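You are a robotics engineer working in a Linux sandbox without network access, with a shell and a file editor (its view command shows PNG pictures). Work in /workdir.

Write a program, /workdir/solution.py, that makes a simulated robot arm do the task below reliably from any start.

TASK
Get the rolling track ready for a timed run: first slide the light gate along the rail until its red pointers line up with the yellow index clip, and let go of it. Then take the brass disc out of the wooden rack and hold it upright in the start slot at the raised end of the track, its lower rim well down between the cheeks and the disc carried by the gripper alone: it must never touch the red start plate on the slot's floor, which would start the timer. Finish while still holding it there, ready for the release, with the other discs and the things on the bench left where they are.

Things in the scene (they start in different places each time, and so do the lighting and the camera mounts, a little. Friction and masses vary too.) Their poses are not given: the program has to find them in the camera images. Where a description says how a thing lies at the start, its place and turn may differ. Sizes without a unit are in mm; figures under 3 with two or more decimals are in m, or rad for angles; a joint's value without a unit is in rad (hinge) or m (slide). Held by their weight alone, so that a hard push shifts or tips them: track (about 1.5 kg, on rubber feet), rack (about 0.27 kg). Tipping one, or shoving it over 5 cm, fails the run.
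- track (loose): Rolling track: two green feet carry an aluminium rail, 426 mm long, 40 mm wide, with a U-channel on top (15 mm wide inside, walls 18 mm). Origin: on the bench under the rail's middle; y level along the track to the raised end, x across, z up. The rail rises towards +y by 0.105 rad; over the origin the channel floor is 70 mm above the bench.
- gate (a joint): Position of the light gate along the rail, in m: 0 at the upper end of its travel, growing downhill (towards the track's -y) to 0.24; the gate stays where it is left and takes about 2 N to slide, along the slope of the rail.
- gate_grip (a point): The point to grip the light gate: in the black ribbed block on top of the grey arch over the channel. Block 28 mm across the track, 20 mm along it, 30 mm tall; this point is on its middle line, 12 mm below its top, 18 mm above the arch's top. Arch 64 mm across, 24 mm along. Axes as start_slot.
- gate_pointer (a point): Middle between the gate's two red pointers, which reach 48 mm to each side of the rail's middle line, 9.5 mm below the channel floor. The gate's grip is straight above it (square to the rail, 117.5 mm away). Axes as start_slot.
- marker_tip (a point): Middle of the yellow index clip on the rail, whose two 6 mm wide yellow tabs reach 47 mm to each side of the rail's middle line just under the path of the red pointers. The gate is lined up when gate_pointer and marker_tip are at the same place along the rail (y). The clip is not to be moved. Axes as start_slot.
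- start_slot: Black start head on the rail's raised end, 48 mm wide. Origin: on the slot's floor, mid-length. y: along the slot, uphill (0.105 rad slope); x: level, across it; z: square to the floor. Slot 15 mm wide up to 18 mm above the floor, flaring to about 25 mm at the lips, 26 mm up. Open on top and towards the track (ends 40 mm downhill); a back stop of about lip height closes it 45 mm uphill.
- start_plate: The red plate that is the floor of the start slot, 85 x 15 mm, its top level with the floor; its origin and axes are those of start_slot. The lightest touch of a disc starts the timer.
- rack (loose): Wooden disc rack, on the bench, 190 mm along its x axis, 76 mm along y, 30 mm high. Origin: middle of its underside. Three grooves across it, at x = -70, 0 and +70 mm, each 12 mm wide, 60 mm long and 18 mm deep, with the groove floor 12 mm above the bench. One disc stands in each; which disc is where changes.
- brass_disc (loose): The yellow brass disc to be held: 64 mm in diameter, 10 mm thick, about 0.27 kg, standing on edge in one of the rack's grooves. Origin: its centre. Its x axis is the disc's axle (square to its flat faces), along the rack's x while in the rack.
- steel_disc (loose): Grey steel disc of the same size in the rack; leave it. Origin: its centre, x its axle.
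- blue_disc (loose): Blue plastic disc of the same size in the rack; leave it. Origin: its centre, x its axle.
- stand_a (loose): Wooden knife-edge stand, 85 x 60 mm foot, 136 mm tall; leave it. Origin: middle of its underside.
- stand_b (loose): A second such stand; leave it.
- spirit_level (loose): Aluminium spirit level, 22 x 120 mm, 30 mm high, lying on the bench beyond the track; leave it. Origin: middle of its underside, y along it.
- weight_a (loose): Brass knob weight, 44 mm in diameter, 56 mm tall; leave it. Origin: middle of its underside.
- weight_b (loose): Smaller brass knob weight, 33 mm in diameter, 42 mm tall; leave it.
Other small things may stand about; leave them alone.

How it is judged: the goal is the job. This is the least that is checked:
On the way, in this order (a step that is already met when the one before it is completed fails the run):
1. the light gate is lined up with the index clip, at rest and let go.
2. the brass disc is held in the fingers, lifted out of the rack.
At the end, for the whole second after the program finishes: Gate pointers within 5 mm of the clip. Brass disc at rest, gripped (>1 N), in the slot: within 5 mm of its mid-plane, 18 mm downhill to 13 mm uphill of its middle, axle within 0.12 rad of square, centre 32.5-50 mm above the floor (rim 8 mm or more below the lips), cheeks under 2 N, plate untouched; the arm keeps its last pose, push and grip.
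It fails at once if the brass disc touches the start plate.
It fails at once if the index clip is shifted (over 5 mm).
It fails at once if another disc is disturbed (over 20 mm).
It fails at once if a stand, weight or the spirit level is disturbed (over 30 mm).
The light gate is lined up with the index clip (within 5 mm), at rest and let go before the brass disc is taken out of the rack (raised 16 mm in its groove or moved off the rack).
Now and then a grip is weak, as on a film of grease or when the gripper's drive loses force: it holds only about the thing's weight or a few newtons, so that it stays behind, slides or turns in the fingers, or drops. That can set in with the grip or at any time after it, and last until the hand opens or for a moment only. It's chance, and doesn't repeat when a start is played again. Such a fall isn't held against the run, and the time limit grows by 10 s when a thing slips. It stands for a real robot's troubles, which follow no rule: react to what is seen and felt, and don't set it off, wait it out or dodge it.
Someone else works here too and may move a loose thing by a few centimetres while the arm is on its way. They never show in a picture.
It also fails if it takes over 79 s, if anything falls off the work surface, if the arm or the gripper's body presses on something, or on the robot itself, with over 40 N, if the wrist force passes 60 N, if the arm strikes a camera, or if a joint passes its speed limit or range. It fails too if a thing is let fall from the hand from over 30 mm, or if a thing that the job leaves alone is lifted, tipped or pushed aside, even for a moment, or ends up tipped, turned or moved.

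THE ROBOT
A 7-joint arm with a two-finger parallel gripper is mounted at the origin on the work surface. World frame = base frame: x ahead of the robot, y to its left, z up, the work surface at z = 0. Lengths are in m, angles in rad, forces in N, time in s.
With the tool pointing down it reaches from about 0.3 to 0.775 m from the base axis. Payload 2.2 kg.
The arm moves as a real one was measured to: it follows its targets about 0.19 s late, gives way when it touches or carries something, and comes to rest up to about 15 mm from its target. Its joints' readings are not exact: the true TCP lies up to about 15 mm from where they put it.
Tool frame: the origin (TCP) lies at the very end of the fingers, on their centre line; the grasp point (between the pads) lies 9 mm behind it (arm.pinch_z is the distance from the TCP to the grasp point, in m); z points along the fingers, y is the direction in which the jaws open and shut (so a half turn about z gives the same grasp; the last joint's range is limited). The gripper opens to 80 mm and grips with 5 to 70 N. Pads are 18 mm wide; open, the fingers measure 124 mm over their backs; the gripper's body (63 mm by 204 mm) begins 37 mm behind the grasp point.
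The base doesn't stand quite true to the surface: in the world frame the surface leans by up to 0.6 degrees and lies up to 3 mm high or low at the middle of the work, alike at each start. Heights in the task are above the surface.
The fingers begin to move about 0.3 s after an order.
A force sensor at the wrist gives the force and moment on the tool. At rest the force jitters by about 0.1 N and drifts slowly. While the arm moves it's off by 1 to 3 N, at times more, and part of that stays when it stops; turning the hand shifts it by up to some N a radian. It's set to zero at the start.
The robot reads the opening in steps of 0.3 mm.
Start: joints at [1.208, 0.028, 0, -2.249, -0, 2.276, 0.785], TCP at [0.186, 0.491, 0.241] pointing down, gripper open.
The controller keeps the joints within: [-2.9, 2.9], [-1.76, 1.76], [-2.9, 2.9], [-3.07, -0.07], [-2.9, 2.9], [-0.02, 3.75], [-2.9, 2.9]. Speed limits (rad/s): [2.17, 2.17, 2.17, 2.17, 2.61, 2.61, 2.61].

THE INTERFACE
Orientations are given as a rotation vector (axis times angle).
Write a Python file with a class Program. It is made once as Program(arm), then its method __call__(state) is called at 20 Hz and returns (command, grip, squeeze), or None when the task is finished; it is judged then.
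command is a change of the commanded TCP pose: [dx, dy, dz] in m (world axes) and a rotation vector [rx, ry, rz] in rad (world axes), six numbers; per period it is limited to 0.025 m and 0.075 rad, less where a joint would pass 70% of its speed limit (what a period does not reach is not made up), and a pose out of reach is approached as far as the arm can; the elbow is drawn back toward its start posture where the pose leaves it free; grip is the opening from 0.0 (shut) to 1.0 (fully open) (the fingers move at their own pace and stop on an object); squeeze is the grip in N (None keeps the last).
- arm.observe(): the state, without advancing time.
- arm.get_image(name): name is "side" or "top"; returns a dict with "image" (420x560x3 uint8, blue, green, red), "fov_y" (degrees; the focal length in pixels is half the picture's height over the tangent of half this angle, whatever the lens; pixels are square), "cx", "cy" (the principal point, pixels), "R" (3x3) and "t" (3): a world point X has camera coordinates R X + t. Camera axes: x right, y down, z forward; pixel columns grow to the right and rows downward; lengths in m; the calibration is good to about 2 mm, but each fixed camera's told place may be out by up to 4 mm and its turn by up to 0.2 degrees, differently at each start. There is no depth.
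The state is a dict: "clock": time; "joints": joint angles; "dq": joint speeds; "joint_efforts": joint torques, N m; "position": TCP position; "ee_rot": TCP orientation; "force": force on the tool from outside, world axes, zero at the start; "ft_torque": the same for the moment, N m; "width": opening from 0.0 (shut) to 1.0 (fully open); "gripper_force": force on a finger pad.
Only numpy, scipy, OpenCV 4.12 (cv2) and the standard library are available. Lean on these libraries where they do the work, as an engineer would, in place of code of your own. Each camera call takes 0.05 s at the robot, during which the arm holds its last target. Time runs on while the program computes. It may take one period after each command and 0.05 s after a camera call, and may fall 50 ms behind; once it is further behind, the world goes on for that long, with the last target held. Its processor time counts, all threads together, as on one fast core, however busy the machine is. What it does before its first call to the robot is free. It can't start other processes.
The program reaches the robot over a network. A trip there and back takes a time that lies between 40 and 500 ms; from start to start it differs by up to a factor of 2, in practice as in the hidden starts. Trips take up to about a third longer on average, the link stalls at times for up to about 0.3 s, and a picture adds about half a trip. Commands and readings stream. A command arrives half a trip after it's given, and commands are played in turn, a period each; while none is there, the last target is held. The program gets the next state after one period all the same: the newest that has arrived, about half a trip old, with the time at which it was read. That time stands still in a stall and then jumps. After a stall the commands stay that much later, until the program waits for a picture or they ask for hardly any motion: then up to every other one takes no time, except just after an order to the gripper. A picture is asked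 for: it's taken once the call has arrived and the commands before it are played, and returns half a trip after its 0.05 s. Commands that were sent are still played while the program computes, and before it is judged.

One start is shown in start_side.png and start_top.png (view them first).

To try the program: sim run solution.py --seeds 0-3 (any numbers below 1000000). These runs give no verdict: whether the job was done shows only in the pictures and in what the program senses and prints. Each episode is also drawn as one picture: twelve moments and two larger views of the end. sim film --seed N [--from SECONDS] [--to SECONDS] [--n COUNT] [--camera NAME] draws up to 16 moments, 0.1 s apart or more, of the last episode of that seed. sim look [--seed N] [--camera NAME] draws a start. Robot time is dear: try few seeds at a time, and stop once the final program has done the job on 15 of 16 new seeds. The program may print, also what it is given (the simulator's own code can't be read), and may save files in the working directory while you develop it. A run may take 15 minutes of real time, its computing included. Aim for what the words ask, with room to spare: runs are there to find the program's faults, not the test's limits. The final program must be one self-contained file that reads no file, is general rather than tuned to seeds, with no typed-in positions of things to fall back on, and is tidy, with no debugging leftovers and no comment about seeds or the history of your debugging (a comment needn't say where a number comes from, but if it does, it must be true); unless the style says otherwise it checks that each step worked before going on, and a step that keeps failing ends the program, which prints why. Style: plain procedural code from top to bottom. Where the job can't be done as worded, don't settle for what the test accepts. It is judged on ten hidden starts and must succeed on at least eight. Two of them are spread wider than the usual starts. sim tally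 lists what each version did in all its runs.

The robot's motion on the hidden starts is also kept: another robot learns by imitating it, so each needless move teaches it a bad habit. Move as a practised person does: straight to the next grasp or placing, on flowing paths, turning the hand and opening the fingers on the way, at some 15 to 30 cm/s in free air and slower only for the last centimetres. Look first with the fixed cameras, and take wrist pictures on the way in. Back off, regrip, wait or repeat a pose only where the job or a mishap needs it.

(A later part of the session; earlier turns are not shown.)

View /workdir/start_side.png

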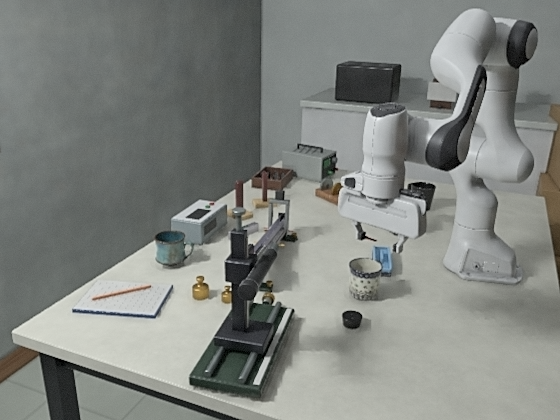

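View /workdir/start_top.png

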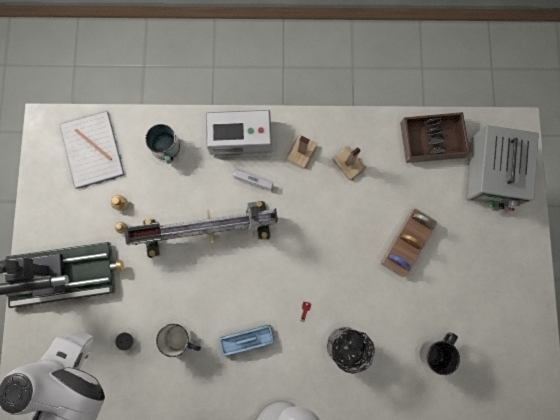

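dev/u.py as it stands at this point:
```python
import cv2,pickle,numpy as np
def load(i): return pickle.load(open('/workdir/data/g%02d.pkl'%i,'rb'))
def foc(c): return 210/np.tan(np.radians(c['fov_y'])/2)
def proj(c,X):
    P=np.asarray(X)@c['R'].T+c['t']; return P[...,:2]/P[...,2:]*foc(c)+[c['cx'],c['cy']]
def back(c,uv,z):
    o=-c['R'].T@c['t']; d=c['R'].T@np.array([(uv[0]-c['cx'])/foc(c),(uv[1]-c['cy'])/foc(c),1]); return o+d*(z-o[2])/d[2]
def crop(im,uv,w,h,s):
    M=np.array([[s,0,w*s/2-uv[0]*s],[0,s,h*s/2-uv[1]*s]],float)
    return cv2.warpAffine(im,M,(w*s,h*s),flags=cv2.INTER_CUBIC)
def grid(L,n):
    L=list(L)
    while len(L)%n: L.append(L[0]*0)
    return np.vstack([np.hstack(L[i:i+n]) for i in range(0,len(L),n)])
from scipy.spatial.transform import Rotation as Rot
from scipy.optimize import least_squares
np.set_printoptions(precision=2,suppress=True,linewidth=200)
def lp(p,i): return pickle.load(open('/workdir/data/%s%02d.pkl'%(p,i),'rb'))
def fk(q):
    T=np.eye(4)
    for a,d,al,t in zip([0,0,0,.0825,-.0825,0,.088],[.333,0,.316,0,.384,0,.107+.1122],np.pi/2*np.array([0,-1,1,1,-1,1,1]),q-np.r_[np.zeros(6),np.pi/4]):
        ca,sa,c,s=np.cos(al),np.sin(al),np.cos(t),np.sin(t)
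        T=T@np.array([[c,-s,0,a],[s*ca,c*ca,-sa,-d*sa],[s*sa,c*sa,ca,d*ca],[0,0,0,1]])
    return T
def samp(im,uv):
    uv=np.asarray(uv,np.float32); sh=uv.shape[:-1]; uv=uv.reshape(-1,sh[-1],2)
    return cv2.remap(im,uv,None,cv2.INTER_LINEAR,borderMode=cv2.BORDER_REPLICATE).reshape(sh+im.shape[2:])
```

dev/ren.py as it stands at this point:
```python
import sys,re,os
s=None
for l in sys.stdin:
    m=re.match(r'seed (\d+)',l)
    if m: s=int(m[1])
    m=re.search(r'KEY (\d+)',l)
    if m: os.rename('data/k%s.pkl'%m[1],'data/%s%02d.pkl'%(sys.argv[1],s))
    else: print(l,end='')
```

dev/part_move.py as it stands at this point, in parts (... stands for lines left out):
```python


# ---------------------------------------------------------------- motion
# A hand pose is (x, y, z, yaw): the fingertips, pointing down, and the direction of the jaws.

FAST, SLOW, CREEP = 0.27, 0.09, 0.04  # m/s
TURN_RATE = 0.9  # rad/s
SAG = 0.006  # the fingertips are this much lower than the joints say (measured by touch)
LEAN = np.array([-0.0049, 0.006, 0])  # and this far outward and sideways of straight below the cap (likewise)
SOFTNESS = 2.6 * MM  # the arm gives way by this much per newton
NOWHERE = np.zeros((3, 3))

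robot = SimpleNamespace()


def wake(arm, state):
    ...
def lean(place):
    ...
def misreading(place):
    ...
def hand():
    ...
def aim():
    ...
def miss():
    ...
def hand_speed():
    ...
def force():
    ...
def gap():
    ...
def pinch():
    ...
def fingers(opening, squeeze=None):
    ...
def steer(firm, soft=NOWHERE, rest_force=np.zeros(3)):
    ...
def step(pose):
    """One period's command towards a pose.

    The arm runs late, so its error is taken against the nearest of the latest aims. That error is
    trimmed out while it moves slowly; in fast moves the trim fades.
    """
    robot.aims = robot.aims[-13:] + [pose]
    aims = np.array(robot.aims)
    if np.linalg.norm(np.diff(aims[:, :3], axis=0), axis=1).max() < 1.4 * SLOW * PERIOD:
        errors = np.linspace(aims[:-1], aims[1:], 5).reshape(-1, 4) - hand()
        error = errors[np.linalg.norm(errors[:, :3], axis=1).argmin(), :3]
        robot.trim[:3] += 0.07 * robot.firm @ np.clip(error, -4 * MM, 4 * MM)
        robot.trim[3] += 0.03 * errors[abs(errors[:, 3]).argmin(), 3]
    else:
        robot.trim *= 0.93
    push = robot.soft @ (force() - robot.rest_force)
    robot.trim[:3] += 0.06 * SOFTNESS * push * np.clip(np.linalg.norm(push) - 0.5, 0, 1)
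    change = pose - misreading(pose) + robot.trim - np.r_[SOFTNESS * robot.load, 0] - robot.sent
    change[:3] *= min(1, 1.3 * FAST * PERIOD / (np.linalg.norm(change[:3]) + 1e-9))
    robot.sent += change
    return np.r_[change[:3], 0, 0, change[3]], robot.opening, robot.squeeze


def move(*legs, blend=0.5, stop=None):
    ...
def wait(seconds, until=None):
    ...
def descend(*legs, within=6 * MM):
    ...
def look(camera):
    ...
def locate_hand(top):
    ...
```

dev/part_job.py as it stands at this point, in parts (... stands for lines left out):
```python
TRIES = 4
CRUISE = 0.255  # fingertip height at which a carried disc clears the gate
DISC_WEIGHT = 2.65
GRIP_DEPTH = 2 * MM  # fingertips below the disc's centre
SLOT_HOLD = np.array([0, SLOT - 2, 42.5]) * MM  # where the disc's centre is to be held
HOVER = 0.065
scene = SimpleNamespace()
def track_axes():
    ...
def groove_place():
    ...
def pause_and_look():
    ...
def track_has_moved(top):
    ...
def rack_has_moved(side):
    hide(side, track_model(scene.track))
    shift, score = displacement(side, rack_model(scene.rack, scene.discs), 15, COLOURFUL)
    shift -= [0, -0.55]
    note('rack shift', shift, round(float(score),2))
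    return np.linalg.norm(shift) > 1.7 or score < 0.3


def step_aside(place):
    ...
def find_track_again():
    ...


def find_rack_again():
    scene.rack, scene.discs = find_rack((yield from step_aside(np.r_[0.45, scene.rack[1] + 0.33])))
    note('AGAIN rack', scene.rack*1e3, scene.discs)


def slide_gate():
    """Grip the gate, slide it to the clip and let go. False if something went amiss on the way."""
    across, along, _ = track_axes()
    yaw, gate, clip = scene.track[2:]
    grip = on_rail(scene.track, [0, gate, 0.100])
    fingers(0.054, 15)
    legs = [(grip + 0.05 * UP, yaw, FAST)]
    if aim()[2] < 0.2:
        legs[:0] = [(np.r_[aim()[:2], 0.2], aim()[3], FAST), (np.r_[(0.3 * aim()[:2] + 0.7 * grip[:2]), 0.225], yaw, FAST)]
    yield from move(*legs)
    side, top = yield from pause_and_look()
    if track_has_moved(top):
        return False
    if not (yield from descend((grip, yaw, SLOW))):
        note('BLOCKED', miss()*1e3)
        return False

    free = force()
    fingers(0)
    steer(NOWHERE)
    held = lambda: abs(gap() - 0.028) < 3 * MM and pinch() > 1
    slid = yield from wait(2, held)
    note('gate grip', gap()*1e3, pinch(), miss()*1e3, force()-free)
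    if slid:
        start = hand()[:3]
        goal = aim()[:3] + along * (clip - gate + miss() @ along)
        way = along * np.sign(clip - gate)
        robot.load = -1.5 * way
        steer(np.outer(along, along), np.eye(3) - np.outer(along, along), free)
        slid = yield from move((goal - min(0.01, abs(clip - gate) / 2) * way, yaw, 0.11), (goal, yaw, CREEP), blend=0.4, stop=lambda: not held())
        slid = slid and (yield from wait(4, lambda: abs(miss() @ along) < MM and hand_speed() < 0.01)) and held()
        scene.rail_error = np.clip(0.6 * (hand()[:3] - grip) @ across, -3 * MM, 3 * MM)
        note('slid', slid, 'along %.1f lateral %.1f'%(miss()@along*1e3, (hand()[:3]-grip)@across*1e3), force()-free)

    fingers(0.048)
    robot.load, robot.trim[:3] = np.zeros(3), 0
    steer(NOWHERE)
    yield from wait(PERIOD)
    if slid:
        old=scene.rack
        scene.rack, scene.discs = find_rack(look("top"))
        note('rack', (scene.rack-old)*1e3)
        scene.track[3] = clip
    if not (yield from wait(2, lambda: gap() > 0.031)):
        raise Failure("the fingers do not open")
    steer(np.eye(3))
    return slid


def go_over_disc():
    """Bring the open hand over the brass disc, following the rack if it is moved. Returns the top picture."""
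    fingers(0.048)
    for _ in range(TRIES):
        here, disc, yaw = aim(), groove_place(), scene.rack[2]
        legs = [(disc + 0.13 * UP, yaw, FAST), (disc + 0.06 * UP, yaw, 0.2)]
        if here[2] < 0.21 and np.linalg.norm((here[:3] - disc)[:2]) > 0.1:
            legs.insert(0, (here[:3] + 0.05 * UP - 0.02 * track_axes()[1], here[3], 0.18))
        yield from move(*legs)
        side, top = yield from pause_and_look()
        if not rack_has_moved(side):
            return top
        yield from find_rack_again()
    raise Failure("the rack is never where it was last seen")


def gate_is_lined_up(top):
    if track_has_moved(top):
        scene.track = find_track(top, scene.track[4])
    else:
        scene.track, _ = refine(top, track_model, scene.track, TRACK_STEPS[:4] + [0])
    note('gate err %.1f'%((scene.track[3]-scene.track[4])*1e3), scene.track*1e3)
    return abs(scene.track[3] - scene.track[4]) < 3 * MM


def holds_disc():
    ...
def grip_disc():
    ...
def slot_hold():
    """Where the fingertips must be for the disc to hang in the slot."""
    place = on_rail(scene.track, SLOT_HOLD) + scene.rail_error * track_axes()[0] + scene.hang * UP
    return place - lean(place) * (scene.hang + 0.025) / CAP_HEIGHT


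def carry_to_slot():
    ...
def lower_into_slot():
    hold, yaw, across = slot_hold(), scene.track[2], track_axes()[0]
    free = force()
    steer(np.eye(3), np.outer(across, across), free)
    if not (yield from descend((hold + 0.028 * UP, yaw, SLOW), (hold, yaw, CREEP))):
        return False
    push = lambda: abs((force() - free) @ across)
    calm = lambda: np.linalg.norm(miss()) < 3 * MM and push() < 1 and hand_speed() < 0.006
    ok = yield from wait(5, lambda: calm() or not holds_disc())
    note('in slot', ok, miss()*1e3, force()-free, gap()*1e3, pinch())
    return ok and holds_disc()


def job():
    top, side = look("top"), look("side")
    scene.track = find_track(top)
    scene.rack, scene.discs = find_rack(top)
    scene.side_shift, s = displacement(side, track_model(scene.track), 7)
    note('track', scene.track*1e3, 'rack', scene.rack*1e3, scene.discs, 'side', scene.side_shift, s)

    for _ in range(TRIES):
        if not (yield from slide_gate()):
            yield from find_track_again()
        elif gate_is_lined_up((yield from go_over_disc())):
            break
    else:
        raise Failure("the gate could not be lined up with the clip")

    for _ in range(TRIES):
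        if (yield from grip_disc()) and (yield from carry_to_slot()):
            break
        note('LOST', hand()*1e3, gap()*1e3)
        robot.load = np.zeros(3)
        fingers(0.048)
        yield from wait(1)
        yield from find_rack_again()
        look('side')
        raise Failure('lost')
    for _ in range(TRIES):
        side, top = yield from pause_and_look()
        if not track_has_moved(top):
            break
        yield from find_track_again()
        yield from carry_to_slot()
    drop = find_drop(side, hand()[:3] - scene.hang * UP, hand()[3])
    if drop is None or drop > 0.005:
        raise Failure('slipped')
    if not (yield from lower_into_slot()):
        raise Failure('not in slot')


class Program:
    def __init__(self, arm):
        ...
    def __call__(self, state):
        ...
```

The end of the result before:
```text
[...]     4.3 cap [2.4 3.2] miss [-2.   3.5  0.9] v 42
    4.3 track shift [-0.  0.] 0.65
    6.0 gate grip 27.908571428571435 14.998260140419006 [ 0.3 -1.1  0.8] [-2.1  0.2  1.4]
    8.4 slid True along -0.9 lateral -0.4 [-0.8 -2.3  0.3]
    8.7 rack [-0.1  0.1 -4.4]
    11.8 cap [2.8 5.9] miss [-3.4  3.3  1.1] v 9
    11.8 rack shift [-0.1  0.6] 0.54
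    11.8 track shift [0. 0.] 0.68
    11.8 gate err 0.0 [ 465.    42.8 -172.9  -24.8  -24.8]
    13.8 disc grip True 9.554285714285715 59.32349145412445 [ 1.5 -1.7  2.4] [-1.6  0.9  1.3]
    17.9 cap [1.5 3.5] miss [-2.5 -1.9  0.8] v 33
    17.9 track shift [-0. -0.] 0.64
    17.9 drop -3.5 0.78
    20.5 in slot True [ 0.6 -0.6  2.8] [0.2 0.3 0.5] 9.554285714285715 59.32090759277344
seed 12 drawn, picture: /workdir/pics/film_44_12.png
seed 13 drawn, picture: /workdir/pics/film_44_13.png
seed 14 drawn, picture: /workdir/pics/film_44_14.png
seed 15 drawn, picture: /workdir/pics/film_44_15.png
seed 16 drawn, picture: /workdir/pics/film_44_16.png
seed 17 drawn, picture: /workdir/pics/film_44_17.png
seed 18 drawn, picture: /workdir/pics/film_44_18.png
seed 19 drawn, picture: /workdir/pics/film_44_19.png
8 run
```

```bash
cd /workdir; cat > dev/sl.py <<'E'
from u import *
import sys
np.set_printoptions(precision=1)
for i in sys.argv[2:]:
  D=lp(sys.argv[1],int(i)); L=D['log']; yaw=D['scene']['track'][2]; R=(Rot.from_euler('z',yaw)*Rot.from_euler('x',.105)).as_matrix(); print(i); n=0
  for k,(st,aim,h,trim,g) in enumerate(L):
    if g==0 and st['clock']<11 and k%2==0: print('%.2f'%st['clock'],((h-aim)[:3]*1e3)@R,'trim',trim[:3]@R*1e3,'F',st['force']@R,'M',st['ft_torque']@R*10,'w %.1f'%(st['width']*80),'tilt',(Rot.from_rotvec(st['ee_rot']).as_matrix()[:,2]@Rot.from_euler('z',yaw).as_matrix())[:2]*1e3,'yaw %.0f'%((h-aim)[3]*1e3))
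E
python3 dev/sl.py r 16 12
python3 -c "
import sys;sys.path.insert(0,'dev')
from u import *
L=[]
for i in range(12,20):
  P=[p for p in lp('r',i)['pics'] if p[0]=='side'][-2]
  im=crop(P[1]['image'],proj(P[1],P[2]['position']),60,70,8); L.append(im)
cv2.imwrite('/tmp/a.png',grid(L,4))"
```

View /tmp/a.png

```text
16
5.39 [-2.6  0.9  3.9] trim [ 4.3  1.6 -0.2] F [ 0.1 -0.3 -0.9] M [-0.5 -0.2  0.1] w 54.1 tilt [-9.8 -5.2] yaw 1
5.49 [-2.5  0.5  0.5] trim [ 4.3  1.6 -0.2] F [ 0.4 -0.3 -0.3] M [-0.5 -0.1  0. ] w 54.1 tilt [-11.4  -3.6] yaw 1
5.59 [-2.1  0.7  0.2] trim [ 4.3  1.6 -0.2] F [ 0.  -0.1  0. ] M [-0.5  0.1 -0. ] w 54.1 tilt [-11.6  -0.8] yaw 0
5.68 [-1.2  1.   0.8] trim [ 4.3  1.6 -0.2] F [-0.1  0.1  0.2] M [-0.5 -0.1 -0. ] w 54.1 tilt [-10.2   2. ] yaw -0
5.79 [-0.6  1.3  1.2] trim [ 4.3  1.6 -0.2] F [ 0.2 -0.3  0.1] M [-0.7 -0.1 -0. ] w 54.1 tilt [-9.3  5.1] yaw -1
5.89 [-0.4  1.5  1.2] trim [ 4.3  1.6 -0.2] F [ 0.4 -0.2 -0.1] M [-0.5 -0.   0.1] w 50.5 tilt [-9.4  7.1] yaw -0
5.99 [-0.4  1.6  1.1] trim [ 4.3  1.6 -0.2] F [ 0.  -0.  -0.1] M [-0.6 -0.1  0. ] w 41.7 tilt [-9.8  8. ] yaw 1
6.09 [-0.4  1.5  0.9] trim [ 4.3  1.6 -0.2] F [-5.2  0.1  3.7] M [-0.9 12.1 -0.7] w 31.9 tilt [-10.2   8.4] yaw 3
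6.19 [-0.4  1.1  1.1] trim [3.2 1.4 0.6] F [-5.2 -0.4  2.8] M [-1.9  9.1 -0.7] w 27.7 tilt [-10.2   8.5] yaw 5
6.29 [-0.4 -2.3  1.1] trim [1.7 1.4 1.7] F [-4.6  0.1  3.6] M [-1.7  8.3 -1.6] w 27.7 tilt [-10.5   8.8] yaw 6
6.38 [-0.4 -9.9  1.1] trim [0.2 1.4 3.1] F [-4.6 -0.9  3.8] M [-3.6  7.8 -1.5] w 27.7 tilt [-10.6   9. ] yaw 7
6.49 [ -0.4 -20.2   1.2] trim [-1.2  1.4  4.4] F [-4.  -2.3  3.1] M [-5.7  6.8 -0.9] w 27.7 tilt [-10.6   6.9] yaw 6
6.59 [ -0.6 -30.3   1.2] trim [-2.4  1.4  5.4] F [-3.5 -2.6  2.1] M [-5.9  5.  -0.5] w 27.7 tilt [-10.4   5.5] yaw 6
6.69 [ -1.1 -37.6   1.1] trim [-3.4  1.4  6.1] F [-1.9 -3.2  0.3] M [-6.2 -0.1  0.1] w 27.9 tilt [-10.2   5. ] yaw 6
6.78 [ -1.6 -42.    1. ] trim [-3.9  1.4  6.2] F [-0.7 -3.2 -1.3] M [-6.1 -4.   0.3] w 27.9 tilt [-9.3  5.7] yaw 6
6.88 [ -2.2 -43.6   0.9] trim [-3.8  1.4  5.7] F [ 2.6 -3.  -4.4] M [ -5.5 -10.7   0.8] w 27.9 tilt [-7.4  7.2] yaw 6
6.99 [ -3.2 -42.9   0.8] trim [-3.2  1.4  4.6] F [ 3.4 -2.6 -4.7] M [ -5.6 -10.9   0.1] w 27.9 tilt [-5.   8.2] yaw 5
7.09 [ -4.3 -42.1   0.7] trim [-2.3  1.4  3.2] F [ 3.6 -2.6 -5.6] M [ -5.5 -11.2  -0.1] w 27.9 tilt [-2.7  8.8] yaw 4
7.19 [ -4.9 -39.2   0.7] trim [-1.3  1.5  1.6] F [ 2.3 -2.6 -5.7] M [-5.7 -8.1 -0.3] w 27.9 tilt [0.4 9.5] yaw 3
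7.28 [ -4.8 -34.6   0.6] trim [-0.7  1.5  0.3] F [ 0.5 -3.  -3. ] M [-6.1 -2.4 -0.9] w 27.7 tilt [ 3.9 10.6] yaw 2
7.39 [ -4.8 -26.    0.5] trim [-0.5  1.5 -0.4] F [ 1.  -2.7 -1.9] M [-6.   0.3 -1.1] w 27.7 tilt [ 7.7 12.5] yaw 2
7.48 [ -4.7 -18.5   0.5] trim [-0.4  1.4 -0.6] F [-0.  -2.6 -0.7] M [-6.   1.9 -1.2] w 27.7 tilt [ 8.5 13.3] yaw 2
7.58 [ -4.7 -10.9   0.4] trim [-0.4  1.4 -0.6] F [-1.1 -2.4  0.1] M [-6.1  3.2 -1.4] w 27.7 tilt [ 7.9 13.7] yaw 1
7.69 [-4.6 -5.2  0.4] trim [-0.7  1.4 -0.4] F [-1.  -2.1  0. ] M [-5.8  4.1 -1.4] w 27.7 tilt [ 7.3 13.7] yaw 1
7.79 [-4.6 -2.4  0.3] trim [-1.1  1.4 -0.2] F [-1.7 -2.1  0.7] M [-5.8  4.3 -1.2] w 27.7 tilt [ 6.9 13.7] yaw 1
7.89 [-4.5 -1.4  0.3] trim [-1.6  1.4  0.2] F [-1.5 -2.2  0.6] M [-5.8  4.4 -1.1] w 27.7 tilt [ 6.5 13.5] yaw 1
7.99 [-4.6 -1.3  0.3] trim [-2.1  1.4  0.5] F [-1.3 -2.3  0.6] M [-5.6  4.3 -1. ] w 27.7 tilt [ 6.5 13.1] yaw 1
8.08 [-4.6 -1.3  0.3] trim [-2.5  1.4  0.9] F [-1.7 -2.1  0.8] M [-5.8  4.3 -1. ] w 27.7 tilt [ 6.6 12.7] yaw 1
8.19 [-4.6 -1.2  0.3] trim [-3.   1.6  1.3] F [-1.1 -2.4  0.7] M [-5.7  3.8 -0.9] w 27.7 tilt [ 6.8 12.2] yaw 1
8.29 [-4.6 -1.1  0.3] trim [-3.4  1.7  1.6] F [-0.9 -2.2  0.5] M [-5.6  3.2 -0.9] w 27.7 tilt [ 6.9 11.8] yaw 1
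8.38 [-4.6 -1.   0.3] trim [-3.6  1.8  2. ] F [-0.5 -2.4  0.5] M [-5.5  2.7 -0.9] w 27.7 tilt [ 7.1 11.4] yaw 1
12
4.89 [2.2 0.5 3. ] trim [ 1.7  1.3 -1. ] F [-0.4  0.1 -0.5] M [-0.  -0.2  0.1] w 54.1 tilt [ -4.6 -15.4] yaw -1
4.99 [2.  0.2 0.8] trim [ 1.7  1.3 -1. ] F [-0.3 -0.1 -0.1] M [-0.  0.  0.] w 54.1 tilt [ -6.2 -16.9] yaw -1
5.09 [2.  0.1 0.5] trim [ 1.7  1.3 -1. ] F [-0.2  0.   0.3] M [ 0.  -0.1  0. ] w 54.1 tilt [ -6.3 -16.9] yaw -1
5.18 [ 2.1 -0.   0.6] trim [ 1.7  1.3 -1. ] F [-0.4 -0.1  0. ] M [ 0.  -0.1  0.1] w 54.1 tilt [ -6.2 -16.8] yaw -1
5.29 [ 2.1 -0.1  0.6] trim [ 1.7  1.3 -1. ] F [-0.2  0.1  0.3] M [-0.   0.1  0. ] w 51.8 tilt [ -6.2 -16.7] yaw -1
5.39 [ 2.1 -0.1  0.6] trim [ 1.7  1.3 -1. ] F [-0.4 -0.   0.1] M [-0.  -0.   0.1] w 43.2 tilt [ -6.2 -16.7] yaw -1
5.49 [ 2.1 -0.1  0.6] trim [ 1.7  1.3 -1. ] F [-4.3  0.1  2.8] M [ 0.2  8.4 -0.4] w 33.4 tilt [ -6.3 -16.6] yaw -1
5.59 [ 0.8 -0.3  0.4] trim [0.2 1.3 0.4] F [-5.  -1.1  3.5] M [-3.   8.3 -0.1] w 27.9 tilt [ -7.4 -15.9] yaw 1
5.69 [ 0.6 -3.8  0.3] trim [-1.3  1.3  1.9] F [-4.4 -0.6  3.9] M [-2.7  6.   0. ] w 27.9 tilt [ -7.8 -15.9] yaw 1
5.79 [  0.5 -11.2   0.3] trim [-2.6  1.3  3.2] F [-4.1 -2.1  3.9] M [-6.3  5.  -0.1] w 27.9 tilt [ -7.7 -15.9] yaw 2
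5.89 [  0.3 -20.8   0.3] trim [-3.6  1.3  4.4] F [-2.9 -2.6  2.3] M [-6.3  2.  -0.8] w 27.9 tilt [ -7.6 -15.8] yaw 3
5.99 [ -0.3 -30.    0.2] trim [-4.3  1.3  4.9] F [-1.5 -2.7  0.1] M [-6.5 -2.5 -1. ] w 27.9 tilt [ -7.5 -15.8] yaw 8
6.09 [ -1.1 -36.7   0.2] trim [-4.1  1.3  4.7] F [ 2.3 -3.1 -4.5] M [-5.4 -9.8 -1.1] w 27.9 tilt [ -5.1 -14.9] yaw 11
6.19 [ -2.7 -40.5   0.2] trim [-3.5  1.3  3.4] F [ 1.4 -2.7 -5.6] M [-5.6 -8.9 -1.9] w 27.9 tilt [ -3.2 -14.3] yaw 9
6.29 [ -4.3 -42.2   0.1] trim [-3.   1.3  1.7] F [ 0.9 -2.6 -5.4] M [-5.5 -7.4 -1.8] w 27.9 tilt [ -0.3 -13.6] yaw 8
6.39 [ -4.6 -43.    0. ] trim [-2.4  1.3  0.2] F [ 1.2 -2.9 -3.8] M [-5.9 -3.6 -2.3] w 27.9 tilt [  3.7 -12.5] yaw 7
6.49 [ -4.6 -43.3   0. ] trim [-2.1  1.3 -0.8] F [ 0.1 -3.  -2.5] M [-6.1  1.3 -2.1] w 27.7 tilt [ 7.7 -9.8] yaw 7
6.59 [ -4.5 -42.1   0. ] trim [-2.1  1.2 -1.4] F [-1.  -2.8 -1.8] M [-5.9  3.5 -1. ] w 27.7 tilt [11.4 -7.3] yaw 10
6.69 [ -4.5 -38.4  -0. ] trim [-2.2  1.2 -1.6] F [-1.2 -2.9  0.9] M [-6.5  4.4 -1.1] w 27.7 tilt [13.1 -5.9] yaw 11
6.79 [ -4.4 -32.1  -0. ] trim [-2.4  1.3 -1.3] F [-1.5 -2.   0.9] M [-6.7  5.3 -1.7] w 27.7 tilt [13.6 -5.3] yaw 12
6.89 [ -4.4 -24.5  -0.1] trim [-2.6  1.3 -1.1] F [-1.4 -2.   0.7] M [-6.6  5.2 -1.8] w 27.7 tilt [14.  -4.9] yaw 11
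6.98 [ -4.4 -17.7  -0.1] trim [-2.8  1.3 -0.8] F [-1.1 -1.5  1.3] M [-6.4  5.7 -1.9] w 27.7 tilt [14.2 -4.8] yaw 11
7.09 [ -4.4 -10.9  -0.1] trim [-3.1  1.4 -0.4] F [-1.4 -1.8  1.4] M [-6.   5.7 -1.5] w 27.7 tilt [14.  -4.7] yaw 11
7.19 [-4.3 -7.  -0.1] trim [-3.5  1.4  0.1] F [-2.3 -2.   1.6] M [-5.8  5.6 -1.3] w 27.7 tilt [13.9 -4.6] yaw 11
7.29 [-4.3 -5.2 -0.1] trim [-4.1  1.4  0.6] F [-2.3 -2.   0.9] M [-5.7  5.4 -1.1] w 27.7 tilt [13.7 -4.6] yaw 10
7.39 [-4.3 -4.6 -0.1] trim [-4.7  1.3  0.9] F [-1.9 -2.3  1. ] M [-5.7  4.8 -0.8] w 27.7 tilt [13.7 -4.5] yaw 10
7.49 [-4.4 -4.6 -0.1] trim [-5.1  1.5  1.3] F [-1.8 -2.3  0.7] M [-5.7  4.3 -0.6] w 27.7 tilt [13.7 -4.5] yaw 10
7.59 [-4.4 -4.5 -0.1] trim [-5.6  2.   1.6] F [-1.4 -2.3  0.7] M [-5.6  3.5 -0.3] w 27.7 tilt [13.7 -4.5] yaw 10
7.69 [-4.4 -4.4 -0.1] trim [-5.7  2.6  1.7] F [-0.8 -2.5  0.1] M [-5.6  2.3 -0. ] w 27.7 tilt [13.7 -4.4] yaw 10
7.78 [-4.5 -4.3 -0.1] trim [-5.7  3.2  1.7] F [-0.1 -2.3 -0.5] M [-5.4  0.9  0.3] w 27.7 tilt [13.7 -4.4] yaw 10
7.89 [-4.5 -4.1 -0.1] trim [-5.7  3.7  1.6] F [ 0.2 -2.4 -1.2] M [-5.3  0.2  0.7] w 27.7 tilt [13.8 -4.3] yaw 9
7.99 [-4.5 -3.7 -0.1] trim [-5.6  4.2  1.5] F [ 0.3 -2.5 -0.9] M [-5.4  0.2  0.7] w 27.7 tilt [14.  -4.2] yaw 9
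8.09 [-4.5 -3.  -0.1] trim [-5.5  4.7  1.4] F [ 0.2 -2.3 -1. ] M [-5.4  0.3  0.8] w 27.7 tilt [14.2 -3.9] yaw 9
8.18 [-4.5 -2.4 -0.1] trim [-5.4  5.   1.2] F [ 0.4 -2.5 -1. ] M [-5.6  0.8  0.8] w 27.7 tilt [14.5 -3.7] yaw 9
8.29 [-4.5 -1.7 -0.1] trim [-5.3  5.2  1.1] F [ 0.2 -2.3 -0.7] M [-5.6  0.9  0.8] w 27.7 tilt [14.7 -3.4] yaw 9
8.39 [-4.5 -1.1 -0.1] trim [-5.2  5.4  1. ] F [ 0.4 -2.5 -0.8] M [-5.6  1.4  0.9] w 27.7 tilt [15.  -3.2] yaw 9
```

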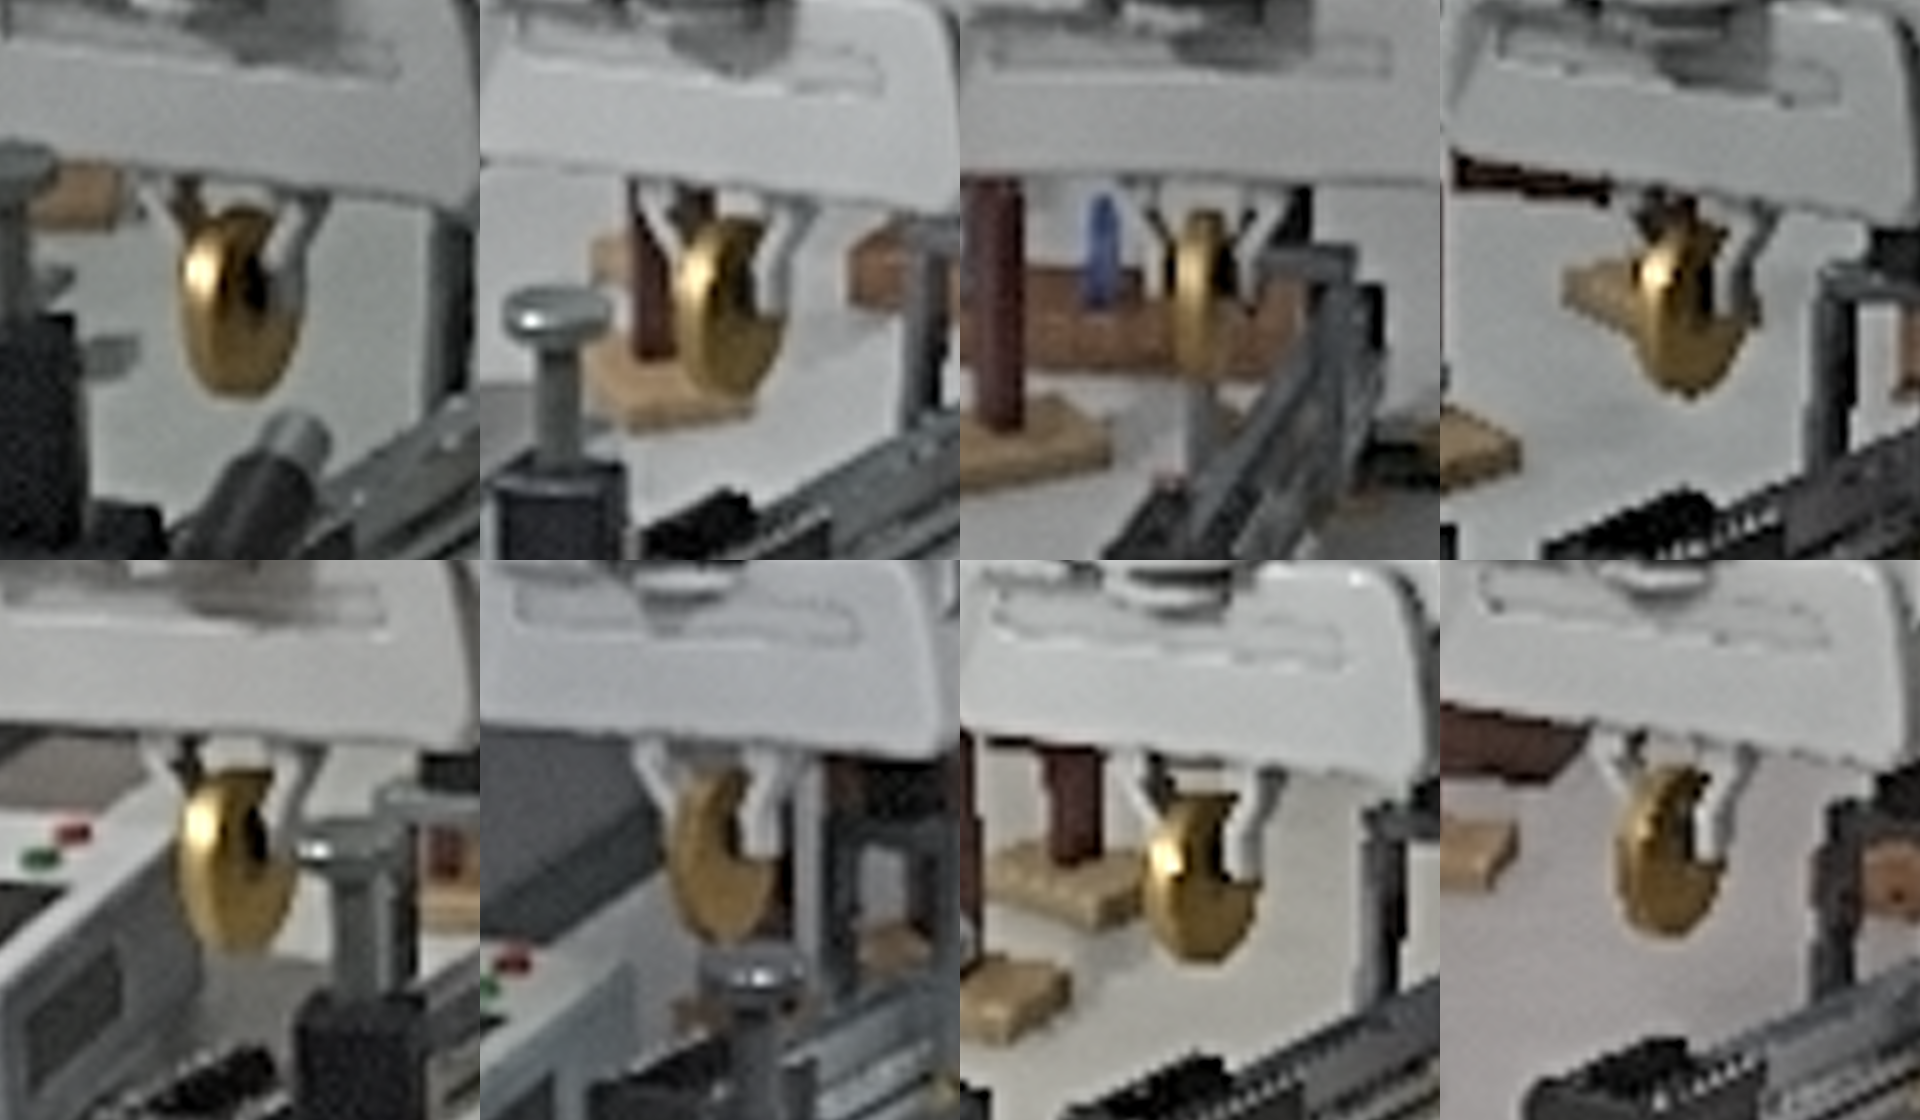

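```bash
cd /workdir; python3 - <<'E'
import sys; sys.path.insert(0,'dev')
from u import *
np.set_printoptions(precision=1)
for i in range(12,20):
    D=lp('r',i); L=D['log']; ks=[k for n,c,st,k in D['pics'] if n=='top']
    for name,k,yaw in (('rack',ks[-3],D['scene']['rack'][2]),('slot',ks[-2],D['scene']['track'][2])):
        R=Rot.from_euler('z',yaw).as_matrix(); S=L[k:k+56:4]
        print(i,name,'x',np.array([((h-a)[:3]@R)[0] for _,a,h,t,g in S])*1e3,'trim',np.array([(t[:3]@R)[0] for _,a,h,t,g in S])*1e3)
        if name=='slot': print('      z',np.array([h[2]-L[-1][1][2] for _,a,h,t,g in S])*1e3,'Fx',np.array([(s['force']@R)[0] for s,a,h,t,g in S]))
E
```

```text
12 rack x [-3.9 -3.7 -3.2 -3.  -3.3 -2.6 -2.  -0.2  1.9  2.3  2.3  2.4  2.4  2.5] trim [0.3 1.3 2.3 3.1 4.1 4.9 5.5 5.8 5.4 4.8 4.2 3.5 2.8 2.2]
12 slot x [-1.6 -1.3 -0.8  0.3  1.1  1.4  1.7  1.7  1.4  1.1  0.9  0.9  0.8] trim [ 0.1  0.5  0.9  0.9  0.7  0.3 -0.1 -0.6 -1.1 -1.4 -1.6 -1.9 -2.1]
      z [65.2 65.3 64.5 56.4 38.2 24.3 17.2 10.6  4.9  3.7  3.4  3.2  2.8] Fx [-0.5 -0.4 -0.6  0.1 -0.4  0.3 -0.2 -0.2 -0.3 -0.3 -0.3 -0.1 -0.3]
13 rack x [-3.7 -3.6 -3.6 -3.5 -4.2 -3.7 -2.2  0.2  1.9  2.1  2.   2.   1.9  2.1] trim [0.3 1.3 2.3 3.3 4.4 5.5 6.3 6.5 6.1 5.5 5.  4.4 3.9 3.1]
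13 slot x [-3.2 -3.2 -2.6 -1.5  0.3  1.1  1.4  1.8  2.1  2.   2.2  2.2  1.8  1.1] trim [ 0.3  1.1  1.9  2.5  2.6  2.4  2.   1.6  1.   0.5 -0.1 -0.7 -1.3 -1.7]
      z [65.1 65.1 65.  63.6 50.  31.9 21.8 15.5  8.9  4.5  4.2  4.1  3.4  2.4] Fx [ 0.7  0.3  0.2 -0.1  0.5  0.4  0.2  0.6  0.1  0.2  0.4  0.3  0.5  0.7]
14 rack x [-3.2 -3.1 -3.  -2.9 -3.4 -2.8 -1.5  0.6  2.   2.1  1.4  1.4  1.6  2.3] trim [0.2 1.1 1.9 2.8 3.7 4.5 5.1 5.2 4.7 4.1 3.6 3.2 2.8 2.1]
14 slot x [-3.1 -3.  -2.3 -0.5 -0.4 -0.   0.7  0.9  0.6  0.6  0.6  0.7  0.7] trim [0.3 1.1 1.9 2.2 2.2 2.3 2.2 2.  1.8 1.6 1.4 1.2 1. ]
      z [66.2 66.2 66.1 57.7 39.2 25.4 17.9 10.9  4.9  3.6  3.5  3.4  3.3] Fx [ 0.7 -0.  -0.   0.5  0.4 -0.  -0.   0.   0.   0.  -0.1  0.1 -0.1]
15 rack x [-2.8 -2.6 -2.1 -1.8 -2.3 -2.1 -1.4  0.2  1.4  1.7  1.8  1.8  1.8  1.9] trim [0.2 1.  1.6 2.1 2.7 3.3 3.8 3.9 3.6 3.2 2.7 2.2 1.7 1.2]
15 slot x [-3.1 -3.  -2.2 -0.6  0.4  0.8  1.3  1.5  1.3  1.4  1.6  1.7  1.4] trim [ 0.2  1.1  1.8  2.2  2.2  2.   1.7  1.3  0.9  0.5  0.1 -0.4 -0.8]
      z [66.  66.1 65.8 58.6 40.8 26.3 18.7 11.9  5.8  4.4  4.2  4.   3.3] Fx [ 0.6 -0.4 -0.3 -0.2  0.1  0.1 -0.1 -0.2 -0.1 -0.2  0.2 -0.1  0. ]
16 rack x [-3.4 -3.2 -2.8 -2.7 -2.7 -2.1 -1.1  0.5  1.8  2.1  1.9  1.1  1.2  1.4] trim [0.2 1.1 2.  2.7 3.5 4.1 4.6 4.6 4.2 3.6 3.  2.7 2.4 1.9]
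16 slot x [-3.6 -3.4 -3.2 -2.2 -0.8 -0.3  0.   0.1  0.  -0.2] trim [0.3 1.2 2.2 2.9 3.3 3.4 3.4 3.4 3.4 3.4]
      z [66.1 66.1 65.8 58.8 40.5 25.4 17.4 11.3  4.5  2.5] Fx [-0.2 -0.2  0.  -0.2 -0.1  0.  -0.1  0.1  0.  -0.2]
17 rack x [-2.5 -2.4 -2.3 -1.7 -2.5 -3.6 -3.  -0.7  0.8  1.2  0.9  0.8  0.9  1. ] trim [0.2 0.9 1.5 2.1 2.6 3.6 4.5 5.  4.9 4.6 4.3 4.  3.8 3. ]
17 slot x [-4.4 -4.3 -4.2 -2.6 -1.  -0.5  0.1  0.5  0.6  0.5  0.5  0.4  0.4] trim [0.3 1.4 2.5 3.4 3.8 4.  4.  3.9 3.8 3.6 3.5 3.4 3.2]
      z [66.8 66.9 66.3 56.5 37.2 23.5 17.2 10.9  4.5  3.3  3.2  3.2  3.2] Fx [ 0.2 -0.4 -0.4  0.5 -0.1 -0.6  0.   0.1 -0.  -0.   0.  -0.1  0.2]
18 rack x [-1.8 -1.5 -1.4 -1.7 -2.4 -2.1 -1.1  0.7  1.8  1.8  1.3  1.4  1.4  1.6] trim [0.1 0.6 1.  1.4 2.  2.7 3.1 3.1 2.7 2.1 1.7 1.3 0.9 0.7]
18 slot x [-3.3 -3.1 -2.3 -0.8  0.4  0.8  1.4  1.8  1.7  1.9  2.1  2.1] trim [ 0.2  1.1  1.9  2.3  2.2  2.1  1.8  1.3  0.8  0.3 -0.3 -0.9]
      z [65.6 65.8 65.  57.  38.3 24.7 17.7 10.9  5.3  4.1  3.8  3.4] Fx [ 0.6  0.1  0.2 -0.   0.2 -0.3 -0.1  0.1  0.2 -0.1  0.2  0.1]
19 rack x [-3.3 -3.2 -3.5 -3.8 -3.5 -2.5 -1.   1.1  2.1  1.9  1.5  1.6  1.7  2.7] trim [0.2 1.2 2.1 3.1 4.1 5.  5.4 5.3 4.8 4.2 3.7 3.3 2.9 2.1]
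19 slot x [-2.2 -2.2 -1.5 -0.2 -0.3  0.1  0.6  0.6  0.5  0.6  0.7  0.8  0.9] trim [0.2 0.8 1.3 1.5 1.6 1.6 1.5 1.3 1.2 1.  0.8 0.6 0.4]
      z [65.8 65.8 65.6 56.  38.1 24.6 17.5 10.4  4.9  4.   3.9  3.8  3.7] Fx [-0.1 -0.2 -0.1  0.3 -0.  -0.1  0.1 -0.  -0.1  0.1 -0.1 -0.2 -0. ]
```

```bash
cd /workdir; python3 - <<'E'
s=open('dev/part_move.py').read()
s=s.replace("0.07 * robot.firm","0.04 * robot.firm").replace("SOFTNESS = 2.6","SOFTNESS = 2.0").replace("TURN_RATE = 0.9","TURN_RATE = 1.0")
open('dev/part_move.py','w').write(s)
s=open('dev/part_job.py').read()
a=s.index("def slide_gate"); b=s.index("def gate_is_lined_up")
s=s[:a]+'''def slide_gate():
    """Grip the gate, slide it to the clip and let go. False if something went amiss on the way.

    The jaws close along the rail, so that the gate centres itself in them and the track is not rocked.
    """
    along = track_axes()[1]
    yaw = scene.track[2] - np.pi / 2
    grip, goal = (on_rail(scene.track, [0, y, 0.108]) - robot.arm.pinch_z * UP for y in scene.track[3:])
    fingers(0.048, 7)
    legs = [(grip + 0.05 * UP, yaw, FAST)]
    if aim()[2] < 0.2:
        legs[:0] = [(np.r_[aim()[:2], 0.19], aim()[3], FAST), (np.r_[(0.3 * aim()[:2] + 0.7 * grip[:2]), 0.225], yaw, FAST)]
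    yield from move(*legs)
    yield from wait(0.3)
    top = look("top")
    locate_hand(top)
    if track_has_moved(top):
        return False
    if not (yield from descend((grip, yaw, SLOW))):
        note('BLOCKED', miss()*1e3)
        return False

    free = force()
    fingers(0)
    steer(NOWHERE)
    held = lambda: abs(gap() - 0.021) < 3 * MM
    slid = yield from wait(2, held)
    note('gate grip', gap()*1e3, pinch(), miss()*1e3, force()-free)
    if slid:
        way = along * np.sign((goal - grip) @ along)
        robot.load = -2 * way
        steer(2 * np.outer(along, along))
        brake = goal - min(0.01, np.linalg.norm(goal - grip) / 2) * way
        slid = yield from move((brake, yaw, 0.11), (goal, yaw, CREEP), blend=0.4, stop=lambda: not held())
        slid = slid and (yield from wait(4, lambda: abs(miss() @ along) < 1.2 * MM and hand_speed() < 0.01)) and held()
        note('slid', slid, 'miss', track_axes()@miss()*1e3, force()-free, gap()*1e3)

    fingers(0.048)
    robot.load, robot.trim[:3] = np.zeros(3), 0
    steer(NOWHERE)
    yield from wait(PERIOD)
    if slid:
        old=scene.rack
        scene.rack, scene.discs = find_rack(look("top"))
        note('rack', (scene.rack-old)*1e3)
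        scene.track[3] = scene.track[4]
    if not (yield from wait(2, lambda: gap() > 0.026)):
        raise Failure("the fingers do not open")
    steer(np.eye(3))
    return slid


def go_over_disc():
    """Bring the open hand over the brass disc, following the rack if it is moved. Returns the top picture."""
    fingers(0.048)
    for _ in range(TRIES):
        here, disc, yaw = aim(), groove_place(), scene.rack[2]
        legs = [(disc + 0.13 * UP, yaw, FAST), (disc + 0.06 * UP, yaw, 0.2)]
        if here[2] < 0.21 and np.linalg.norm((here[:3] - disc)[:2]) > 0.1:
            legs.insert(0, (here[:3] + 0.055 * UP, here[3], 0.16))
        yield from move(*legs)
        side, top = yield from pause_and_look()
        if not rack_has_moved(side):
            return top
        yield from find_rack_again()
    raise Failure("the rack is never where it was last seen")


'''+s[b:]
s=s.replace(" + scene.rail_error * track_axes()[0]","").replace("42.5]","41.5]")
s=s.replace("drop = find_drop(side, hand()[:3] - scene.hang * UP, hand()[3])","drop = find_drop(side, side.tool[:3, 3] + misreading(hand())[:3] - scene.hang * UP, hand()[3])")
s=s.replace("shift -= [0, -0.55]","shift -= [0, -0.3]")
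s=s.replace("np.linalg.norm(miss()) < 3 * MM and push","np.linalg.norm(miss()) < 3.5 * MM and push")
open('dev/part_job.py','w').write(s)
E
cat dev/part_{vis,move,job,log}.py > dev/run.py; sim run dev/run.py --seeds 20-27 | python3 dev/ren.py r | grep -v drawn
```

```text
seed 20: ran (24.04 s, 1.05 s of it while the program computed)
  peaks (forces smoothed over 0.04 s; joint_speed as a share of its limit): {'wrist_N': 8.36, 'joint_speed': 0.46}
  printed:
    0.3 track [ 486.2  120.2    9.1 -132.    -4.5] rack [ 460.2 -472.8 -186.9] ('blue', 'steel', 'brass') side [-1.9 -0.5] 0.6065485
    4.4 cap [-0.  -2.9] miss [-4.1 -3.9  0.5] v 18
    4.4 track shift [-0.3  0. ] 0.7
    6.2 gate grip 21.12 6.800897913635708 [0.8 0.3 0.2] [ 0.4 -0.5  0.3]
    9.0 slid True miss [ 1.2 -1.   0. ] [ 0.4 -2.3  0.4] 20.86857142857143
    9.2 rack [0.3 1.1 5. ]
    13.4 cap [ 1. -5.] miss [-2.1  3.3  1.5] v 10
    13.4 rack shift [ 0.2 -0.3] 0.67
    13.4 track shift [ 0. -0.] 0.68
    13.4 gate err -1.0 [486.3 120.2   8.9  -5.5  -4.5]
    15.5 disc grip True 9.554285714285715 59.09940540790558 [-0.2  0.6  2.5] [-0.3  0.   0.7]
    20.4 cap [-0.2 -1.5] miss [-2.7 -1.6 -0.9] v 15
    20.4 track shift [0.  0.1] 0.64
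    20.4 drop -0.5 0.61
    22.4 in slot True [ 0.6 -1.1  3.3] [0.  0.1 0.3] 9.554285714285715 60.00070631504059
seed 21: ran (23.3 s, 1.09 s of it while the program computed)
  peaks (forces smoothed over 0.04 s; joint_speed as a share of its limit): {'wrist_N': 4.65, 'joint_speed': 0.51}
  printed:
    0.3 track [ 480.8  145.5 -166.7 -135.9    6.5] rack [ 560.4 -174.2  183.4] ('blue', 'steel', 'brass') side [3.2 0.8] 0.49954623
    4.3 cap [2.6 3.3] miss [-2.1  1.3  0.7] v 10
    4.3 track shift [-0.3 -0.1] 0.71
    6.1 gate grip 23.382857142857148 0.0 [-0.1 -0.8  0.5] [0.2 0.  0.2]
    9.4 slid True miss [-0.  -1.   0.7] [-1.3 -2.1  1.1] 21.12
    9.7 rack [0.4 0.2 0.2]
    13.7 cap [3.3 4.1] miss [-3.5  1.5  1.3] v 10
    13.7 rack shift [-0.9  0.4] 0.53
    13.7 track shift [-0.2 -0.1] 0.72
    13.7 gate err 0.6 [ 481.   145.8 -166.4    7.     6.5]
    15.8 disc grip True 9.554285714285715 54.10296142101288 [-0.4  0.1  2.9] [-1.5 -0.1  0.5]
    19.7 cap [4.  5.7] miss [-1.5 -1.3 -1.7] v 16
    19.7 track shift [ 0.1 -0. ] 0.7
    19.7 drop 0.5 0.56
    21.5 in slot True [ 0.1 -1.2  2.6] [-0.3  0.1 -0.1] 9.805714285714288 41.69115900993347
seed 22: ran (24.45 s, 0.93 s of it while the program computed)
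  peaks (forces smoothed over 0.04 s; joint_speed as a share of its limit): {'wrist_N': 7.36, 'joint_speed': 0.47}
  printed:
    0.4 track [ 641.    81.9   58.5 -102.7   42.8] rack [ 553.6 -245.7  614.6] ('steel', 'blue', 'brass') side [-0.3  1. ] 0.4483527
    4.7 cap [-1.4 -1.8] miss [-2.6 -3.4 -1.1] v 23
    4.7 track shift [-0.1 -0. ] 0.71
    6.8 gate grip 20.86857142857143 1.2623539596120281 [-1.4 -0.1 -0.8] [-0.5 -1.3  0.7]
    10.0 slid True miss [-0.9 -1.1 -1.2] [-1.7 -2.2  0.9] 20.61714285714286
    10.3 rack [ 0.2 -0.4 -0.3]
    14.5 cap [-1.2 -2.1] miss [-3.6  2.5  0.9] v 10
    14.5 rack shift [ 0.5 -0.3] 0.59
    14.5 track shift [-0.1  0. ] 0.7
    14.5 gate err 0.3 [640.8  82.1  57.6  43.1  42.8]
    16.7 disc grip True 9.554285714285715 59.915977120399475 [-0.5 -0.7  2.7] [0.  0.1 0. ]
    20.6 cap [ 0.3 -1.7] miss [-3.8 -2.2 -1.4] v 17
    20.6 track shift [ 0.1 -0.1] 0.73
    20.6 drop -8.0 0.34
    22.5 in slot True [ 0.9 -1.2  2.3] [0.1 0.1 0.4] 9.554285714285715 59.91542637348175
seed 23: ran (22.77 s, 0.79 s of it while the program computed)
  peaks (forces smoothed over 0.04 s; joint_speed as a share of its limit): {'wrist_N': 4.54, 'joint_speed': 0.45}
  printed:
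    0.3 track [ 546.5  235.6 -157.7 -134.2   -2.3] rack [ 429.  -315.2 -375.9] ('blue', 'steel', 'brass') side [-0.1  1.3] 0.4090816
    3.7 cap [-0.2 -2.9] miss [-3.2 -5.8  0. ] v 16
    3.7 track shift [-0.1 -0.1] 0.69
    5.4 gate grip 21.622857142857146 1.175923657428939 [ 0.1 -0.5 -0.2] [-0.3 -1.   0.9]
    7.4 slid True miss [ 0.7 -1.1  0.2] [-0.8 -2.5  0.5] 20.86857142857143
    7.9 rack [0.  0.9 1.3]
    11.9 cap [-1.5 -2.4] miss [-4.   2.3  0.9] v 13
    11.9 rack shift [-0.8 -0.8] 0.68
    11.9 track shift [-0. -0.] 0.69
    11.9 gate err -0.3 [ 546.5  235.7 -158.1   -2.5   -2.3]
    14.2 disc grip True 9.554285714285715 59.885523319244385 [0.4 0.7 2.7] [-0.6  0.3  0.4]
    19.2 cap [ 1.9 -2.2] miss [-2.2 -4.8 -0.5] v 29
    19.2 track shift [ 0.1 -0. ] 0.65
    19.2 drop -6.0 0.26
    21.0 in slot True [ 0.3 -0.6  2.5] [-0.1  0.1  0.3] 9.554285714285715 59.89092528820038
seed 24: ran (21.47 s, 1.12 s of it while the program computed)
  peaks (forces smoothed over 0.04 s; joint_speed as a share of its limit): {'wrist_N': 6.19, 'joint_speed': 0.35}
  printed:
    0.3 track [ 582.   186.3    3.5 -119.9  -19.1] rack [ 474.6 -411.7 -657.8] ('steel', 'brass', 'blue') side [-0.9 -2.2] 0.39567652
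    4.4 cap [-4.3  5.6] miss [-5.   3.3 -0.9] v 17
    4.4 track shift [-0.  0.] 0.73
    6.1 gate grip 21.622857142857146 1.0420730234181974 [-1.5 -0.4  0.3] [-0.7 -0.8  0.9]
    8.3 slid True miss [-0.8 -1.2  0.3] [-1.8 -2.4  0.7] 20.61714285714286
    8.6 rack [ 0.3  1.6 -8.6]
    12.7 cap [-2.5  7.4] miss [-2.1  3.6  1.3] v 11
    12.7 rack shift [0.3 0.1] 0.67
    12.7 track shift [-0.  0.] 0.71
    12.7 gate err 0.4 [582.  186.2   3.7 -18.7 -19.1]
    14.8 disc grip True 9.554285714285715 59.62979793548584 [0.3 0.6 2.9] [-0.5  0.9  0.2]
    19.7 cap [-3.6  5.7] miss [-3.6 -4.2 -1.2] v 7
    19.7 track shift [-0.1  0. ] 0.64
    19.7 drop 1.0 0.09
    Stopped: slipped
seed 25: ran (23.32 s, 0.67 s of it while the program computed)
  peaks (forces smoothed over 0.04 s; joint_speed as a share of its limit): {'wrist_N': 7.47, 'joint_speed': 0.47}
  printed:
    0.4 track [ 618.4   63.7  -50.9 -101.8  -17.4] rack [ 491.6 -437.3 -292.2] ('brass', 'blue', 'steel') side [-0.3  0. ] 0.37788004
    4.5 cap [-4.2  1.8] miss [-4.9  0.7 -1.2] v 18
    4.5 track shift [0.1 0.1] 0.7
    6.3 gate grip 20.86857142857143 0.9655308054502143 [-1.3  1.3 -0. ] [-0.3  1.1  0.9]
    8.4 slid True miss [-0.5 -1.1 -0.5] [-3.7 -1.9  4. ] 20.61714285714286
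    8.7 rack [-0.   0.  -0.1]
    12.7 cap [-1.9  2.3] miss [-1.7  2.9  1.3] v 12
    12.7 rack shift [0.6 0.1] 0.51
    12.7 track shift [0.  0.1] 0.7
    12.7 gate err 0.1 [618.   63.6 -51.7 -17.3 -17.4]
    14.9 disc grip True 9.554285714285715 59.20687973499298 [0.3 0.4 2.8] [-2.2  1.4  2. ]
    19.6 cap [-3.8  0.8] miss [-4.5 -3.  -0.8] v 12
    19.6 track shift [-0. -0.] 0.67
    19.6 drop -5.0 0.59
    21.5 in slot True [ 0.4 -0.5  2.3] [ 0.1 -0.   0. ] 9.554285714285715 59.20269012451172
seed 26: ran (23.34 s, 0.82 s of it while the program computed)
  peaks (forces smoothed over 0.04 s; joint_speed as a share of its limit): {'wrist_N': 7.49, 'joint_speed': 0.51}
  printed:
    0.4 track [ 560.6  191.4   84.2 -155.6  -23.3] rack [ 585.6 -277.7  -61.5] ('steel', 'blue', 'brass') side [-2.3  0.8] 0.3720031
    4.4 cap [-5.1  0.4] miss [-5.7 -1.1 -0.9] v 16
    4.4 track shift [-0.1  0.1] 0.71
    6.2 gate grip 20.86857142857143 3.513653683330631 [-1.4  0.2  0.6] [-0.3  0.3  0.4]
    8.9 slid True miss [-0.1 -1.1  0.3] [-0.7 -2.   0.4] 20.61714285714286
    9.2 rack [-0.   0.1 -2.9]
    13.0 cap [-5.6 -0.2] miss [-4.   2.7  1.8] v 9
    13.0 rack shift [-0.5 -0.4] 0.59
    13.0 track shift [-0. -0.] 0.73
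    13.0 gate err 0.1 [560.6 191.5  84.3 -23.3 -23.3]
    15.1 disc grip True 9.554285714285715 59.43014860153198 [0.3 0.5 2.5] [-0.7 -0.1  0.1]
    19.7 cap [-3.1 -0.2] miss [-2.5 -3.3 -2.3] v 12
    19.7 track shift [-0.1 -0. ] 0.59
    19.7 drop -3.0 0.71
    21.5 in slot True [ 0.8 -1.3  2.4] [-0.2  0.2  0.3] 9.554285714285715 59.433696269989014
seed 27: ran (25.52 s, 0.72 s of it while the program computed)
  peaks (forces smoothed over 0.04 s; joint_speed as a share of its limit): {'wrist_N': 4.53, 'joint_speed': 0.33}
  printed:
    0.3 track [ 608.3  191.8  -70.7 -151.1   47.9] rack [ 468.8 -397.6 -676.1] ('blue', 'steel', 'brass') side [1.3 2. ] 0.4291559
    4.2 cap [ 3. -2.] miss [ 2.2 -3.7 -1. ] v 21
    4.2 track shift [-0.1  0. ] 0.68
    6.2 gate grip 20.86857142857143 6.857972684665583 [-2.   0.5 -0.8] [-0.4  0.3  1. ]
    9.9 slid True miss [-1.4 -1.  -0.8] [-0.2 -2.6 -0.5] 20.61714285714286
    10.2 rack [ 0.2 -0.3 -3.9]
    14.7 cap [ 4.9 -2.9] miss [-2.2  2.4  1.6] v 9
    14.7 rack shift [ 0.4 -0.7] 0.7
    14.7 track shift [-0.  0.] 0.71
    14.7 gate err -0.4 [608.2 192.  -70.6  47.4  47.9]
    16.8 disc grip True 9.554285714285715 59.489856362342834 [0.1 0.8 2.8] [-1.5  0.8  1.2]
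    22.0 cap [ 3.9 -1. ] miss [-3.6 -4.1 -0.8] v 32
    22.0 track shift [ 0.  -0.1] 0.69
    22.0 drop 0.0 0.63
    23.8 in slot True [ 0.6 -0.9  2.6] [ 0.1 -0.   0.2] 9.554285714285715 59.46298599243164
8 run
```

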